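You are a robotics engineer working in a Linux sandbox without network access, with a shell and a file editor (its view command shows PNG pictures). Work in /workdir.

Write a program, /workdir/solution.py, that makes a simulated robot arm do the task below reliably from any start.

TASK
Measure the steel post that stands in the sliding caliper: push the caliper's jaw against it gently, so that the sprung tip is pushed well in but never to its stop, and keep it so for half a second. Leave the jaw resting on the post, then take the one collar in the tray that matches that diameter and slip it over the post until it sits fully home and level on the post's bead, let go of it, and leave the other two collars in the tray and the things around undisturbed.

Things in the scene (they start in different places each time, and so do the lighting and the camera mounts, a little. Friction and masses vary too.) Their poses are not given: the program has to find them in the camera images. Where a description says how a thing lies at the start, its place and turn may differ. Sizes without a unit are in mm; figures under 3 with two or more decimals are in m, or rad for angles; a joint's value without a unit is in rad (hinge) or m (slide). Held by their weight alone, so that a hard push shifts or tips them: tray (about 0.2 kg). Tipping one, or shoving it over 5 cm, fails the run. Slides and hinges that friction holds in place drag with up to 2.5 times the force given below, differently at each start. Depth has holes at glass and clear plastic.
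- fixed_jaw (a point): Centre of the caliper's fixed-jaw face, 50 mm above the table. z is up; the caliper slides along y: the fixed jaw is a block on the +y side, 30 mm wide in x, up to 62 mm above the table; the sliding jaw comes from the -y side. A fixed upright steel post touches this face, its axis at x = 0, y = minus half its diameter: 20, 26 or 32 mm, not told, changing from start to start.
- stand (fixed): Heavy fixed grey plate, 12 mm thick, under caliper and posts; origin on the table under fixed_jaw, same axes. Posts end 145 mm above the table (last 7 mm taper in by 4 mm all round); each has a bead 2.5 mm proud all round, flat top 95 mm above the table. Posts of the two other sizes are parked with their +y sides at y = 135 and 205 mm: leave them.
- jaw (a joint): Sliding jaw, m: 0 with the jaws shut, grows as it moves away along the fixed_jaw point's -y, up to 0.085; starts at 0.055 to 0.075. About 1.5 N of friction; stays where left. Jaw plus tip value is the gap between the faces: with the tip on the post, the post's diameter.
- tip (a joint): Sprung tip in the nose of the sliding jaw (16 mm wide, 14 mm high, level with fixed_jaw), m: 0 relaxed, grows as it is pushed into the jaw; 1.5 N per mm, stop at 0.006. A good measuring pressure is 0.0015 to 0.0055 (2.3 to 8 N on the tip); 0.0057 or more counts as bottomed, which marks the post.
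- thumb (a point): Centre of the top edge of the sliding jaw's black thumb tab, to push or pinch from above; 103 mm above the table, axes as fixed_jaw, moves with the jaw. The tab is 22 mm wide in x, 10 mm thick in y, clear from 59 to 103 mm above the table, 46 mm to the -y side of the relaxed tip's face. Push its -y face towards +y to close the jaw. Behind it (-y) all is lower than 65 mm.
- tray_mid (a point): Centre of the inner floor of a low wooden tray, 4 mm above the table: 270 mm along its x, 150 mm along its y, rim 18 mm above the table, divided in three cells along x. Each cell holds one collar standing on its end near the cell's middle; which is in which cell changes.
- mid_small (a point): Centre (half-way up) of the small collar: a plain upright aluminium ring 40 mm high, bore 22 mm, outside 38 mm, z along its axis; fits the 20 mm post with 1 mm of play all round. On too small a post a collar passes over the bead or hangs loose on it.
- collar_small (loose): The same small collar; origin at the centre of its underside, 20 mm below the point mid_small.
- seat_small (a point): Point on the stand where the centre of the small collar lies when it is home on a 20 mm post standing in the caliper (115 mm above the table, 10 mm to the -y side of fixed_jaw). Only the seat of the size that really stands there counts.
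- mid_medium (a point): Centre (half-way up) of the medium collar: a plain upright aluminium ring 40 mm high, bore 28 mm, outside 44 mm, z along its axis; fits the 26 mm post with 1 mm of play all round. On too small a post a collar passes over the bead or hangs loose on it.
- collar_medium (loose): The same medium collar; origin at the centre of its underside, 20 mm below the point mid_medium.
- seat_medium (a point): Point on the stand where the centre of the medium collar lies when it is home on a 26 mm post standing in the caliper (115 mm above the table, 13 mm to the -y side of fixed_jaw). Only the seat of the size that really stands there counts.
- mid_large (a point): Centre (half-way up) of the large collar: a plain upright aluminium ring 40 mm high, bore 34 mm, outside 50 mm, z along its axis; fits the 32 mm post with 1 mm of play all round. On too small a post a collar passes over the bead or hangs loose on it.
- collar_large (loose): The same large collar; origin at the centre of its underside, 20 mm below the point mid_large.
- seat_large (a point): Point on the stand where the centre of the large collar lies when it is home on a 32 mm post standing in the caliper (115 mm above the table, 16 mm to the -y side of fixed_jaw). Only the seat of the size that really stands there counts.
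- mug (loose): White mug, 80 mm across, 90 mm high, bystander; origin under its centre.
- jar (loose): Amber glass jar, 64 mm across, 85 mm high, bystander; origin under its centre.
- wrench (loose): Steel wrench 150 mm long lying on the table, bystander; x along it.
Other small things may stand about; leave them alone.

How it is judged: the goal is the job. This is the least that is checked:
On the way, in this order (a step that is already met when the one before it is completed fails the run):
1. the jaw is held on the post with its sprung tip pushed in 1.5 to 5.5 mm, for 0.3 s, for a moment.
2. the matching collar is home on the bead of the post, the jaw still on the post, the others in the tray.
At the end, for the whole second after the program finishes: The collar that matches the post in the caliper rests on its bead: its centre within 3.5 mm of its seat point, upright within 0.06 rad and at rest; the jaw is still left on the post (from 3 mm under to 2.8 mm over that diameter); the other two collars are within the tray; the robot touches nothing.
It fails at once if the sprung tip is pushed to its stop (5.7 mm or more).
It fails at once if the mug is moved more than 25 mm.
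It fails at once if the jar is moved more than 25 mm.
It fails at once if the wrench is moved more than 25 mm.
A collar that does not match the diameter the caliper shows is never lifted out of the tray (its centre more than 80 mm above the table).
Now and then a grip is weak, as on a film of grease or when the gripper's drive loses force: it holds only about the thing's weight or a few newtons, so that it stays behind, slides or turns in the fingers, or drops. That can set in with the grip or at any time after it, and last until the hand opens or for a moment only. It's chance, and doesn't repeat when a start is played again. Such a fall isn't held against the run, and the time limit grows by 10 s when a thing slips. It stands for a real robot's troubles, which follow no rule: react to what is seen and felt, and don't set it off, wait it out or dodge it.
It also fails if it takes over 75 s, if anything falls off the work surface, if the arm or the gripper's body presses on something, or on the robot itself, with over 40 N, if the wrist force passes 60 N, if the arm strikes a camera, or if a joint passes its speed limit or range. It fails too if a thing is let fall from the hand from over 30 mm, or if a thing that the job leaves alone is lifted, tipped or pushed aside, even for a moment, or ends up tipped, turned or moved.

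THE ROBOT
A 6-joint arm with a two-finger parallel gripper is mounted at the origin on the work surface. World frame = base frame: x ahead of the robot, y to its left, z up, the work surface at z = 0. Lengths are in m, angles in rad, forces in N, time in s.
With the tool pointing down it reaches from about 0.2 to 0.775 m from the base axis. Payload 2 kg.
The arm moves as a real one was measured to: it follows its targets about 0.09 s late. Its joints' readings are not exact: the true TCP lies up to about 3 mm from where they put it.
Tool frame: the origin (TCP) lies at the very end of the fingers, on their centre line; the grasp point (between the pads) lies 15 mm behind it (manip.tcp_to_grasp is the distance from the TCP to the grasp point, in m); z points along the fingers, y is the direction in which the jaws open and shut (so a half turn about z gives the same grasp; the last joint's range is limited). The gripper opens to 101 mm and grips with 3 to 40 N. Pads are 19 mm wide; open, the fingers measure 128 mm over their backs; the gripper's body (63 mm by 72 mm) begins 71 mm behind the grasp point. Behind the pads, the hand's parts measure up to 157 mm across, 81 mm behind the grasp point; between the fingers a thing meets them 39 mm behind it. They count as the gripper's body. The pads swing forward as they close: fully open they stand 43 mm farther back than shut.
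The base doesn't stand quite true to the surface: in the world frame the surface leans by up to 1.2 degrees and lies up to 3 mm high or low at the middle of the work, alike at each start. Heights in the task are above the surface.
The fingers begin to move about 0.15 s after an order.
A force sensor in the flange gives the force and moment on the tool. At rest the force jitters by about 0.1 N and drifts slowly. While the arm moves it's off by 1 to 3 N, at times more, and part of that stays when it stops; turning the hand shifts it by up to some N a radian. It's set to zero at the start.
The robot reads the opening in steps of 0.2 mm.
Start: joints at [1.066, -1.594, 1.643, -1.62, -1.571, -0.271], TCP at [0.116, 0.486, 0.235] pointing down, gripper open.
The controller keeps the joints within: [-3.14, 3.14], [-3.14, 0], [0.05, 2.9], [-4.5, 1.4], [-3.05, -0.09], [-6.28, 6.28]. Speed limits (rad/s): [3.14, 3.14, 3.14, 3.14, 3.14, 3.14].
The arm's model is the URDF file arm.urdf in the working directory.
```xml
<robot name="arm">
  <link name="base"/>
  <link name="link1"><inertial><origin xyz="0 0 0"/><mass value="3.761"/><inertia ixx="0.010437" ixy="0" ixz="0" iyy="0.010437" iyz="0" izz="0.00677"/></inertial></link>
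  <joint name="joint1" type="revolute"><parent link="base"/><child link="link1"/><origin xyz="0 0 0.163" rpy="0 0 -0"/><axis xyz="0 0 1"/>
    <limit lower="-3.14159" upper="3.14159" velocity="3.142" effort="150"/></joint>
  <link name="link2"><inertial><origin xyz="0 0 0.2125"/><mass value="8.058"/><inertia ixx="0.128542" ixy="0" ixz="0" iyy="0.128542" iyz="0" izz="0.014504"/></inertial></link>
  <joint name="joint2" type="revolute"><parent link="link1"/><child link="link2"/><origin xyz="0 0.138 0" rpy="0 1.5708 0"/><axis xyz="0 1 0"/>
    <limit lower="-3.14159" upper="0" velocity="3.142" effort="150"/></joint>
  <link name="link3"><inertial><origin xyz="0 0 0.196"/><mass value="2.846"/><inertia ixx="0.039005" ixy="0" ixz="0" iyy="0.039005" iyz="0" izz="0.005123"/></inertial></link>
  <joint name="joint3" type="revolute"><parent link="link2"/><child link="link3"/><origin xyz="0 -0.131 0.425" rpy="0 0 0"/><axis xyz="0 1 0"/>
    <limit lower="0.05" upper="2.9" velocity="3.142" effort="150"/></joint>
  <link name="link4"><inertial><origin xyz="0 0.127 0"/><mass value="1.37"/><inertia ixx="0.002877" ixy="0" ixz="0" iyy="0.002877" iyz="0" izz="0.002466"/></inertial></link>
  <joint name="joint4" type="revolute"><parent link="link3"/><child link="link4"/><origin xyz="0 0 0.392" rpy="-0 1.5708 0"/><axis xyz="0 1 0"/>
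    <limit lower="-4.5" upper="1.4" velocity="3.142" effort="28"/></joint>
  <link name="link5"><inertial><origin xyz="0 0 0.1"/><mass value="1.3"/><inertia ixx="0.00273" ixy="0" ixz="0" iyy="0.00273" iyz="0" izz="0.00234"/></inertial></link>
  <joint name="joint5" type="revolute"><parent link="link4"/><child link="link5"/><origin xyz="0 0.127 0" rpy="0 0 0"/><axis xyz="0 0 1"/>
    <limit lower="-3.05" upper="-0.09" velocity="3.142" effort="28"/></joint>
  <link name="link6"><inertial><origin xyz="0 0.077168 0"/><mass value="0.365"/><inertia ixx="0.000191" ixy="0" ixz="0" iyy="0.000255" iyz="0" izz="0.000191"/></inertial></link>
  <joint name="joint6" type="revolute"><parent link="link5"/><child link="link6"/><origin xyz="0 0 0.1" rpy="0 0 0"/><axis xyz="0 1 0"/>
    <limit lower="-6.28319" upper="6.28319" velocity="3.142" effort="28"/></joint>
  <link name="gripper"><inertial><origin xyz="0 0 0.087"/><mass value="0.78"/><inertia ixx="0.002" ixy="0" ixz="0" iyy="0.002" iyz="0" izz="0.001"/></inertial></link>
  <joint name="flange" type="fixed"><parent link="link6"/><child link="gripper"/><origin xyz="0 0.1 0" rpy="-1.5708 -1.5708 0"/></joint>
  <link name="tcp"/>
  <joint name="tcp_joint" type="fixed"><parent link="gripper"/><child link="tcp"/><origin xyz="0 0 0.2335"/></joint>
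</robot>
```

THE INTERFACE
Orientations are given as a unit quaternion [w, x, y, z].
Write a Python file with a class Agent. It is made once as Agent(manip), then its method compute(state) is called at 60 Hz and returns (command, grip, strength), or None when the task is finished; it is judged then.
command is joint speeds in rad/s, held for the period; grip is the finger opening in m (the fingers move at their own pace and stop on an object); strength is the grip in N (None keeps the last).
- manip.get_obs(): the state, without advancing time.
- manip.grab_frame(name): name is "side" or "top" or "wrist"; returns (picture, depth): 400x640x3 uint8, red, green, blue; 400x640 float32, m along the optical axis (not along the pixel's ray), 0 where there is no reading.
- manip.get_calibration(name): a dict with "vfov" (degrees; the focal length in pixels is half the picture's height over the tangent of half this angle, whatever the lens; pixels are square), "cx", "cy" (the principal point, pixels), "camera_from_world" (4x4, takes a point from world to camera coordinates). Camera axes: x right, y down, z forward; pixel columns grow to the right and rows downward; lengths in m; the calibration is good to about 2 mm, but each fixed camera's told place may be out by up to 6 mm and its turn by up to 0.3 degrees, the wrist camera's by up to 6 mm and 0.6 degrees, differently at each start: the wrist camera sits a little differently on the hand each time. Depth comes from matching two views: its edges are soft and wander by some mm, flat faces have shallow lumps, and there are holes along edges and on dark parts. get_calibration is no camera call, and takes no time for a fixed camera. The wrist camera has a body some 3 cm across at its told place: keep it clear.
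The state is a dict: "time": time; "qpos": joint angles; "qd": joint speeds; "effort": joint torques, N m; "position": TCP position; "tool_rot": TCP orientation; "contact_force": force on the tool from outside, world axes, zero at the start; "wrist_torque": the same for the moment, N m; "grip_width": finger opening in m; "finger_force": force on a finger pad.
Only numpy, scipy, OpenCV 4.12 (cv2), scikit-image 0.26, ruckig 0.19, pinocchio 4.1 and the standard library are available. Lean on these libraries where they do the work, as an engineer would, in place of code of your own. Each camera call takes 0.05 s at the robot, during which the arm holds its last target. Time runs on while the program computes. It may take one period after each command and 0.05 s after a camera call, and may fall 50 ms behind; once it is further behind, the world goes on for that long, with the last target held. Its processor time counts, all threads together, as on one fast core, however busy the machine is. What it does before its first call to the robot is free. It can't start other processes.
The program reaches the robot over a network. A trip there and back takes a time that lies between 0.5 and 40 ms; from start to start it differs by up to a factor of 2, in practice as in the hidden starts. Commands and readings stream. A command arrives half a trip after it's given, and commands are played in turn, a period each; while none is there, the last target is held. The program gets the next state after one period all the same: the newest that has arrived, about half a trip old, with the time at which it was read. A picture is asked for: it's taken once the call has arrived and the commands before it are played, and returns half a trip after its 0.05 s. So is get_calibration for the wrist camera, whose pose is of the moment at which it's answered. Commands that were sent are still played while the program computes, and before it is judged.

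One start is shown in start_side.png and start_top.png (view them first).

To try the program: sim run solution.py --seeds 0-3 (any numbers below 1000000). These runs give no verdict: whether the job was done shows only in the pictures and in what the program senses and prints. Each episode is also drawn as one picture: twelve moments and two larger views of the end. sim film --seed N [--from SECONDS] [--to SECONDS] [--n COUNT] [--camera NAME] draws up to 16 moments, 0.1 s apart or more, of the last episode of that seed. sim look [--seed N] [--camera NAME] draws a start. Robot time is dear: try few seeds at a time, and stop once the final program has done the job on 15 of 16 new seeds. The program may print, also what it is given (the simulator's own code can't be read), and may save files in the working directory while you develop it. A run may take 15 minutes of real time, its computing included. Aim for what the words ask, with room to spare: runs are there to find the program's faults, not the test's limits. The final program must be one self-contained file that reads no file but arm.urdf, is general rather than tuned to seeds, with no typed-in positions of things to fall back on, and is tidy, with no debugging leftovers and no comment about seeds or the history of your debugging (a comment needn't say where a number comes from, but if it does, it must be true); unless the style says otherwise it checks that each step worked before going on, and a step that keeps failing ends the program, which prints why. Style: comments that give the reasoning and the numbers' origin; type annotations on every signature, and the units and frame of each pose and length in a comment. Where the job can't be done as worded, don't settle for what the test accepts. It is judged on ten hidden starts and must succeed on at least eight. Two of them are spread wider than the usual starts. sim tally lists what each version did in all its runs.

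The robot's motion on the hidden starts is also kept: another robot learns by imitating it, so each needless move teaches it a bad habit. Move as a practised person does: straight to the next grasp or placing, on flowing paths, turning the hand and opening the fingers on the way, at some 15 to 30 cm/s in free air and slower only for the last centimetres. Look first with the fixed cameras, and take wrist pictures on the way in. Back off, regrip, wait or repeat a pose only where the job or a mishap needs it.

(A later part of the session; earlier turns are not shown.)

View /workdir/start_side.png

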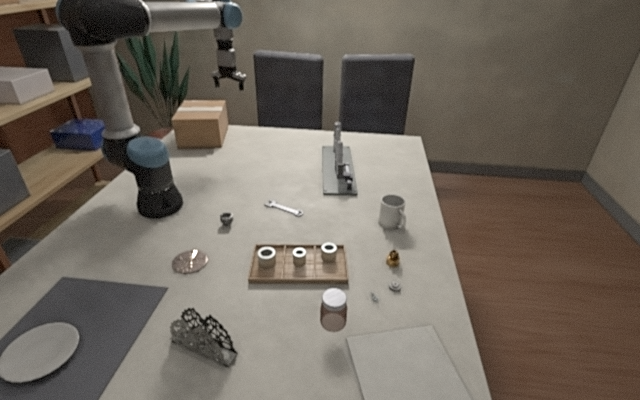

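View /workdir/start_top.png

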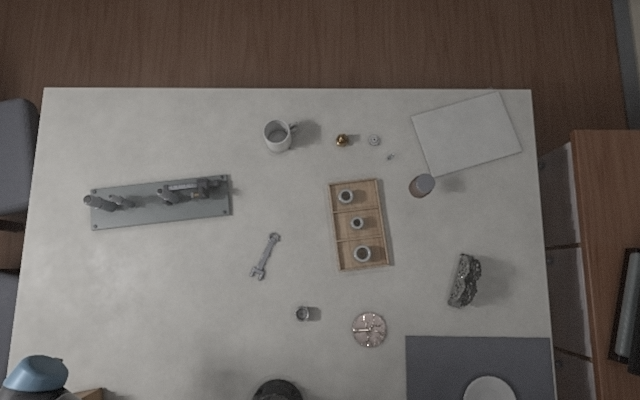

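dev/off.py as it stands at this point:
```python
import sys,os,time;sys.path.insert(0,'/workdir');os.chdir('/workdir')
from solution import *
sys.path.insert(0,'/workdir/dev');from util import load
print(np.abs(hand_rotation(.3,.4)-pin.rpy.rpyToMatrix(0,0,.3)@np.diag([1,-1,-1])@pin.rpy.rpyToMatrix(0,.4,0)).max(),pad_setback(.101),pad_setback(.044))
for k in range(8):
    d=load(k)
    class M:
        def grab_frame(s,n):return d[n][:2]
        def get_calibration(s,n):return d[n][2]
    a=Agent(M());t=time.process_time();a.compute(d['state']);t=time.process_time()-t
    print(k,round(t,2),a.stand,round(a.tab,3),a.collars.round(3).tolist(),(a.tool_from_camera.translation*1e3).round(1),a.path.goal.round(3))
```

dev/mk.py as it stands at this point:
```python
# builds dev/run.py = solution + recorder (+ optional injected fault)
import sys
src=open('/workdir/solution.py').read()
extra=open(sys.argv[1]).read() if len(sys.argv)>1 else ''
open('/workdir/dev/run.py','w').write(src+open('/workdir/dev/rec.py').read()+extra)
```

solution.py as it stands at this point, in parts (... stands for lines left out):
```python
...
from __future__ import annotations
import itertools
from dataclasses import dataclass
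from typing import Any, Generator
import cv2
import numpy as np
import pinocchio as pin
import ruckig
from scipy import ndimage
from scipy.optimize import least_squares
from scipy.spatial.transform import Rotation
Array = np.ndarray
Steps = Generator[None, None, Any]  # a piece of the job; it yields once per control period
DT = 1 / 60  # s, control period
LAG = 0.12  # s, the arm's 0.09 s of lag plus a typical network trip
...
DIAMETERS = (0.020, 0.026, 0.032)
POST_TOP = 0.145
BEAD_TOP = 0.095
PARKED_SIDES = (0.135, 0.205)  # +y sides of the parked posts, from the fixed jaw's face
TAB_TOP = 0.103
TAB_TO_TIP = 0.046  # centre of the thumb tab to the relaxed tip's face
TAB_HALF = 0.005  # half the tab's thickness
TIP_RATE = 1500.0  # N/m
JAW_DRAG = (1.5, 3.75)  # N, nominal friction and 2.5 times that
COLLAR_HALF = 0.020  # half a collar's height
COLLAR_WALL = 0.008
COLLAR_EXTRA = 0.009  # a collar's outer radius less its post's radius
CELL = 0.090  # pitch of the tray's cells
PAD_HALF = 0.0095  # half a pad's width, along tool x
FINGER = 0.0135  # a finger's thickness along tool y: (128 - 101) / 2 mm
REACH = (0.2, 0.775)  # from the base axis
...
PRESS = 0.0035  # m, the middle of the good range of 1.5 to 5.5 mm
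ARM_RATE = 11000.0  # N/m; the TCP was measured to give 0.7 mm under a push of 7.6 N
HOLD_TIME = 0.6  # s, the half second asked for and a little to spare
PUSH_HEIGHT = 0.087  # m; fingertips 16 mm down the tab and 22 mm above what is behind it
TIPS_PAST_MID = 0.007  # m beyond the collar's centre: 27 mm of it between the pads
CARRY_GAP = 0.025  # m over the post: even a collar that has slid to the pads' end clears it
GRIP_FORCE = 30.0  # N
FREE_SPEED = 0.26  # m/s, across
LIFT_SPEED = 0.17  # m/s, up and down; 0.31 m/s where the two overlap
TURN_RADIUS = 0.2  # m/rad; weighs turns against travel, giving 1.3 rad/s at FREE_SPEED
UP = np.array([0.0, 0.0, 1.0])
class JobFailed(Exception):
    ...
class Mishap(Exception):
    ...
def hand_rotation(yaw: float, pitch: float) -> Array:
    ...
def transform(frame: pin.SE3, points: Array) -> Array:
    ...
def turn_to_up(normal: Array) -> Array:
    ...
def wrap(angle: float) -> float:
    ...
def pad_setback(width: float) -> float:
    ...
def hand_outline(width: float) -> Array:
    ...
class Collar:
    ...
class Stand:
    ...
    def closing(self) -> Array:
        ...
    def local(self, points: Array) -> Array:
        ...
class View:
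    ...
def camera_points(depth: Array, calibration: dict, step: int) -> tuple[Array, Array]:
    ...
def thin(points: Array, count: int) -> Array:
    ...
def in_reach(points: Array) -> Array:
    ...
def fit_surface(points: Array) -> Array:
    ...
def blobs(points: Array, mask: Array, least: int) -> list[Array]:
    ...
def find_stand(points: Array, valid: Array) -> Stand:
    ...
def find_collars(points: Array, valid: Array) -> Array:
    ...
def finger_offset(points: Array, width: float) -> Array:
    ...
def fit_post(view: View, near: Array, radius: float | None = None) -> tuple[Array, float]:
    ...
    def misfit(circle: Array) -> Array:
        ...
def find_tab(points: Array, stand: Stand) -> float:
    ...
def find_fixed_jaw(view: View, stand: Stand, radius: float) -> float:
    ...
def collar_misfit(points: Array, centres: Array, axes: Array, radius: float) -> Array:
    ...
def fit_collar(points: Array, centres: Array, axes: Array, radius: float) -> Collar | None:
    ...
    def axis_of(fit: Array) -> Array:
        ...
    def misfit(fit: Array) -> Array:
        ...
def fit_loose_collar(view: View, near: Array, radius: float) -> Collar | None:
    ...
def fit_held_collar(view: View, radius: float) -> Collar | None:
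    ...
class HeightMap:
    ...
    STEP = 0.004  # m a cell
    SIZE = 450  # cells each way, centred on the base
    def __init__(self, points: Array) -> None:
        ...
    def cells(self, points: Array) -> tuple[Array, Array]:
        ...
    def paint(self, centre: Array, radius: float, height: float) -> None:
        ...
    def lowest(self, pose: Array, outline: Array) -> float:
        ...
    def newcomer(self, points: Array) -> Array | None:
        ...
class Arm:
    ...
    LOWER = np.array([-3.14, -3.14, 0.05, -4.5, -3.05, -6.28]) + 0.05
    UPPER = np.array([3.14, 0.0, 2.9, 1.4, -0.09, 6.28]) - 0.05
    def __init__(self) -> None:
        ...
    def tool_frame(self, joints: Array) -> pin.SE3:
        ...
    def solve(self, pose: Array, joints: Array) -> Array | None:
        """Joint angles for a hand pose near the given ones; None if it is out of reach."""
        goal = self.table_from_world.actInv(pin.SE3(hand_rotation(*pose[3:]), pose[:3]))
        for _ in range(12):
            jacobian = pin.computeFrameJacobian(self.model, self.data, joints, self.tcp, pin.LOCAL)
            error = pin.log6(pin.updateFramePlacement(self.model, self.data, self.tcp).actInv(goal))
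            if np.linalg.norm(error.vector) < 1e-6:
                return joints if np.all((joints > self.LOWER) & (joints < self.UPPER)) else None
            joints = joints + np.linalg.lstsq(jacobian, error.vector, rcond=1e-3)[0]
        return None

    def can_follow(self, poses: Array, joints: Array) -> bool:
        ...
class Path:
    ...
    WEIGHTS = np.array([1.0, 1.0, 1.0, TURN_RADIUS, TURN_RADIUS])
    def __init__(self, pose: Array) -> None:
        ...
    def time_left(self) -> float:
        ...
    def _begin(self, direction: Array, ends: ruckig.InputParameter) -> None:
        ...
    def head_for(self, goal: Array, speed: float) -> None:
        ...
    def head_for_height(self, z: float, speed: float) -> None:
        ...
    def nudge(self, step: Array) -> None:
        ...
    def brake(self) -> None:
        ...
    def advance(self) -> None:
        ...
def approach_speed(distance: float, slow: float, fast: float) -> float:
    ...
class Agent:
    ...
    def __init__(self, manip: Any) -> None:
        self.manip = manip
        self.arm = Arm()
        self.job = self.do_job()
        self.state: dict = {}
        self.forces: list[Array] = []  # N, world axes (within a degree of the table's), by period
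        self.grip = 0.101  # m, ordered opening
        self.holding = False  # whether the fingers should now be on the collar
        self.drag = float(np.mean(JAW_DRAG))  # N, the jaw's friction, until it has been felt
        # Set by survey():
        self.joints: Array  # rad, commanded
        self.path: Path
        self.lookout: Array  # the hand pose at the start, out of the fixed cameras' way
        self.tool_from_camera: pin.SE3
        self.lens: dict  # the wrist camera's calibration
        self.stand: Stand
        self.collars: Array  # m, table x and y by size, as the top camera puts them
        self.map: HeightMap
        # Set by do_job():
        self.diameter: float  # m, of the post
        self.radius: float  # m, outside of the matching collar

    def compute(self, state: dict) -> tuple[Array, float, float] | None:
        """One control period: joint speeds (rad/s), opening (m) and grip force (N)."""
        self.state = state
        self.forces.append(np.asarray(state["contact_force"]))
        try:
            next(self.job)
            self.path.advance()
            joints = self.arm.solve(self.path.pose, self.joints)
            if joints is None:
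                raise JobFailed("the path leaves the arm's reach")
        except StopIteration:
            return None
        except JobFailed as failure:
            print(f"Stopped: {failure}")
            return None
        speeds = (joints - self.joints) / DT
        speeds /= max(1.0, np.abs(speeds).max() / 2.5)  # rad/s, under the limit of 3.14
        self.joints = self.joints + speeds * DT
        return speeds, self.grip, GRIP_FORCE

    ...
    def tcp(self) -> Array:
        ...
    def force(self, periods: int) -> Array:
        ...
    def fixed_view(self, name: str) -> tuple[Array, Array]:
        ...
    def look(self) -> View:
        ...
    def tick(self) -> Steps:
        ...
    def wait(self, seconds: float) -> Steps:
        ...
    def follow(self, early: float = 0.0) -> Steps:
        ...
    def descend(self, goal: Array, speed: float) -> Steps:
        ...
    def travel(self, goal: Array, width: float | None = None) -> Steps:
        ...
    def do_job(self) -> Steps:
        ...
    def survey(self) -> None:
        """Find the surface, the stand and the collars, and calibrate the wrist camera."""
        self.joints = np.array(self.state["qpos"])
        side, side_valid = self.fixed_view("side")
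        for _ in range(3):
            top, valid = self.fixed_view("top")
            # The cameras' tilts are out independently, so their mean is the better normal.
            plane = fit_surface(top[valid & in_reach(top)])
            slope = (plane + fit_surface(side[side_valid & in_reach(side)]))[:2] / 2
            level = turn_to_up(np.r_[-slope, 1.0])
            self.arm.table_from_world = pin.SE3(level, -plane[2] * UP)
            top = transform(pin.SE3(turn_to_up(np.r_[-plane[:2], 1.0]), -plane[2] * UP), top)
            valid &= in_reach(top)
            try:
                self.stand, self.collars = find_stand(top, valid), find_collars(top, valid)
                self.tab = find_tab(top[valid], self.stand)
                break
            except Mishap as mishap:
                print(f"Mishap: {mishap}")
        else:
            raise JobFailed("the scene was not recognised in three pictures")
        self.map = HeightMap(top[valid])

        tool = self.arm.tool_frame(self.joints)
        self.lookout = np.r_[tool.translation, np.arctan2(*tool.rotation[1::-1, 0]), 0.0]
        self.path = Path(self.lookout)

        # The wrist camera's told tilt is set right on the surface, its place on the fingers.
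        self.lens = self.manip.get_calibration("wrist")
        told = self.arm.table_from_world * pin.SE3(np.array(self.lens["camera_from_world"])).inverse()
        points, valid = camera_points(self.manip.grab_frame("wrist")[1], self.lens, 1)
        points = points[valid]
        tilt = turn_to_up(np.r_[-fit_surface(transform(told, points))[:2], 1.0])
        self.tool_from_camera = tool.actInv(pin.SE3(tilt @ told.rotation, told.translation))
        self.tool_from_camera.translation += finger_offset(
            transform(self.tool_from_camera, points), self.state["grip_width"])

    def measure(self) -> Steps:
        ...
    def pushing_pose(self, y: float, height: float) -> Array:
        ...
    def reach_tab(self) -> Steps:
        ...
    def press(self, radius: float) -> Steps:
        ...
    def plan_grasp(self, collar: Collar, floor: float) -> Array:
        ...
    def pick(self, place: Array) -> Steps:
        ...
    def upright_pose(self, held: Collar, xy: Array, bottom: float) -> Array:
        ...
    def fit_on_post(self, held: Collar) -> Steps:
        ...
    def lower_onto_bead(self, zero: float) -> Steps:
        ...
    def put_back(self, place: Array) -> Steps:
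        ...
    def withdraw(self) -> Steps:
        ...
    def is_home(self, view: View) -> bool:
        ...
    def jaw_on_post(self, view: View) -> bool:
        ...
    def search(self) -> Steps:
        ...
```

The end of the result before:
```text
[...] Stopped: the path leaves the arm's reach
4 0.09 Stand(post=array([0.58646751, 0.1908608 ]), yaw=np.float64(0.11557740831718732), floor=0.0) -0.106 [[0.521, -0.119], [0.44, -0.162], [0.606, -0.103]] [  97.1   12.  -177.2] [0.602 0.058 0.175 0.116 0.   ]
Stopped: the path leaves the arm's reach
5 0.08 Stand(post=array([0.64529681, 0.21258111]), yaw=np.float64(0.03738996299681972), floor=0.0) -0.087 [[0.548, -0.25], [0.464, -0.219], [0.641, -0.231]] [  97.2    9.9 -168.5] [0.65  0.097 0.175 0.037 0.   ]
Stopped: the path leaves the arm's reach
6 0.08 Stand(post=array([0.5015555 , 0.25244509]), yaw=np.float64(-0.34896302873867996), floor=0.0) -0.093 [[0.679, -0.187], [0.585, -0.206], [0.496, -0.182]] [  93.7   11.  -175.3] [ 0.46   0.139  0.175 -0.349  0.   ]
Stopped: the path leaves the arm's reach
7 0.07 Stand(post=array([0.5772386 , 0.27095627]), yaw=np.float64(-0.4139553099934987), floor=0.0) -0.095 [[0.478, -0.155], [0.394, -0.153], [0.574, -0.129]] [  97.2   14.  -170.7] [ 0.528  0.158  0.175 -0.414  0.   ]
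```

```bash
cd /workdir; cat > /tmp/d.py <<'E'
exec(open('/workdir/dev/off.py').read().replace('range(8)','range(1)'))
print(a.path.pose,a.lookout,a.joints,a.path.strokes[0][2].duration)
j=a.joints;s=a.arm;pose=a.path.pose
goal = s.table_from_world.actInv(pin.SE3(hand_rotation(*pose[3:]), pose[:3]))
for _ in range(5):
    J=pin.computeFrameJacobian(s.model,s.data,j,s.tcp,pin.LOCAL);e=pin.log6(pin.updateFramePlacement(s.model,s.data,s.tcp).actInv(goal)).vector;print(e);j=j+np.linalg.lstsq(J,e,rcond=1e-3)[0]
print(j)
E
python3 /tmp/d.py
```

```text
2.220446049250313e-16 0.043019441901243176 0.006019613033082939
Stopped: the path leaves the arm's reach
0 0.16 Stand(post=array([0.48363545, 0.22919453]), yaw=np.float64(0.008832665130488823), floor=0.0) -0.088 [[0.499, -0.193], [0.578, -0.143], [0.413, -0.197]] [ 100.7    9.8 -171.1] [0.485 0.112 0.175 0.009 0.   ]
[0.11611655 0.48499251 0.24134726 1.33699034 0.        ] [0.11611367 0.48499543 0.24134778 1.33700074 0.        ] [ 1.065696 -1.5939    1.6434   -1.6203   -1.5708   -0.271308] 2.713524168562943
[-2.17179263e-06  3.48334264e-06  5.09039847e-07 -2.53625204e-03
 -5.45979119e-03  1.73207786e-05]
[-2.17179263e-06  3.48334264e-06  5.09039847e-07 -2.53625204e-03
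 -5.45979119e-03  1.73207786e-05]
[-2.17179263e-06  3.48334264e-06  5.09039847e-07 -2.53625204e-03
 -5.45979119e-03  1.73207786e-05]
[-2.17179263e-06  3.48334264e-06  5.09039847e-07 -2.53625204e-03
 -5.45979119e-03  1.73207786e-05]
[-2.17179263e-06  3.48334264e-06  5.09039847e-07 -2.53625204e-03
 -5.45979119e-03  1.73207786e-05]
[ 1.07898845 -1.57184801  1.61610267 -1.59194379 -1.5900872  -0.25774996]
```

```bash
cd /workdir; python3 - <<'E'
s=open('solution.py').read()
s=s.replace("""        goal = self.table_from_world.actInv(pin.SE3(hand_rotation(*pose[3:]), pose[:3]))
        for _ in range(12):
            jacobian = pin.computeFrameJacobian(self.model, self.data, joints, self.tcp, pin.LOCAL)
            error = pin.log6(pin.updateFramePlacement(self.model, self.data, self.tcp).actInv(goal))
            if np.linalg.norm(error.vector) < 1e-6:
                return joints if np.all((joints > self.LOWER) & (joints < self.UPPER)) else None
            joints = joints + np.linalg.lstsq(jacobian, error.vector, rcond=1e-3)[0]
""","""        goal = pin.SE3(hand_rotation(*pose[3:]), pose[:3])
        for _ in range(12):
            error = pin.log6(self.tool_frame(joints).actInv(goal)).vector
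            if np.linalg.norm(error) < 1e-6:
                return joints if np.all((joints > self.LOWER) & (joints < self.UPPER)) else None
            jacobian = pin.computeFrameJacobian(self.model, self.data, joints, self.tcp, pin.LOCAL)
            joints = joints + np.linalg.lstsq(jacobian, error, rcond=1e-3)[0]
""")
s=s.replace("""        speeds = (joints - self.joints) / DT
""","""        self.lean *= 0.95
        speeds = (joints + self.lean - self.joints) / DT
""")
s=s.replace("""        self.path: Path
""","""        self.lean: Array  # rad; the start's offset from square to the table, faded out in 1 s
        self.path: Path
""")
s=s.replace("""        self.path = Path(self.lookout)
""","""        self.path = Path(self.lookout)
        self.lean = self.joints - self.arm.solve(self.lookout, self.joints)
""")
s=s.replace("""        self.collars: Array  #""","""        self.tab: float  # m, stand-frame y of the thumb tab's centre
        self.collars: Array  #""")
open('solution.py','w').write(s)
E
python3 dev/off.py | head -3; python3 dev/mk.py; sim run dev/run.py --seeds 0-1
```

```text
2.220446049250313e-16 0.043019441901243176 0.006019613033082939
0 0.22 Stand(post=array([0.48363545, 0.22919453]), yaw=np.float64(0.008832665130488823), floor=0.0) -0.088 [[0.499, -0.193], [0.578, -0.143], [0.413, -0.197]] [ 100.7    9.8 -171.1] [0.485 0.112 0.175 0.009 0.   ]
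1 0.41 Stand(post=array([0.4981047 , 0.12388313]), yaw=np.float64(0.2346997286518092), floor=0.0) -0.09 [[0.364, -0.284], [0.535, -0.288], [0.441, -0.257]] [  99.4   16.3 -171.6] [0.526 0.009 0.175 0.235 0.   ]
seed 0: ran (16.77 s, 0.06 s of it while the program computed)
  peaks (forces smoothed over 0.04 s; joint_speed as a share of its limit): {'wrist_N': 14.25, 'joint_speed': 0.18}
  printed:
    Tip held 3.0 mm in, against 3.4 N of jaw friction
    Caliper reads 26.1 mm; the camera sees 25.9 mm
    Done: the collar is home on the 26 mm post
    key 498_192 t 15.34
seed 1: ran (18.85 s, 0.05 s of it while the program computed)
  peaks (forces smoothed over 0.04 s; joint_speed as a share of its limit): {'wrist_N': 13.72, 'joint_speed': 0.35}
  printed:
    Tip held 3.0 mm in, against 3.1 N of jaw friction
    Caliper reads 19.5 mm; the camera sees 18.7 mm
    Done: the collar is home on the 20 mm post
    key 363_281 t 17.44
seed 0 drawn, picture: /workdir/pics/film_11_0.png
seed 1 drawn, picture: /workdir/pics/film_11_1.png
2 run
```

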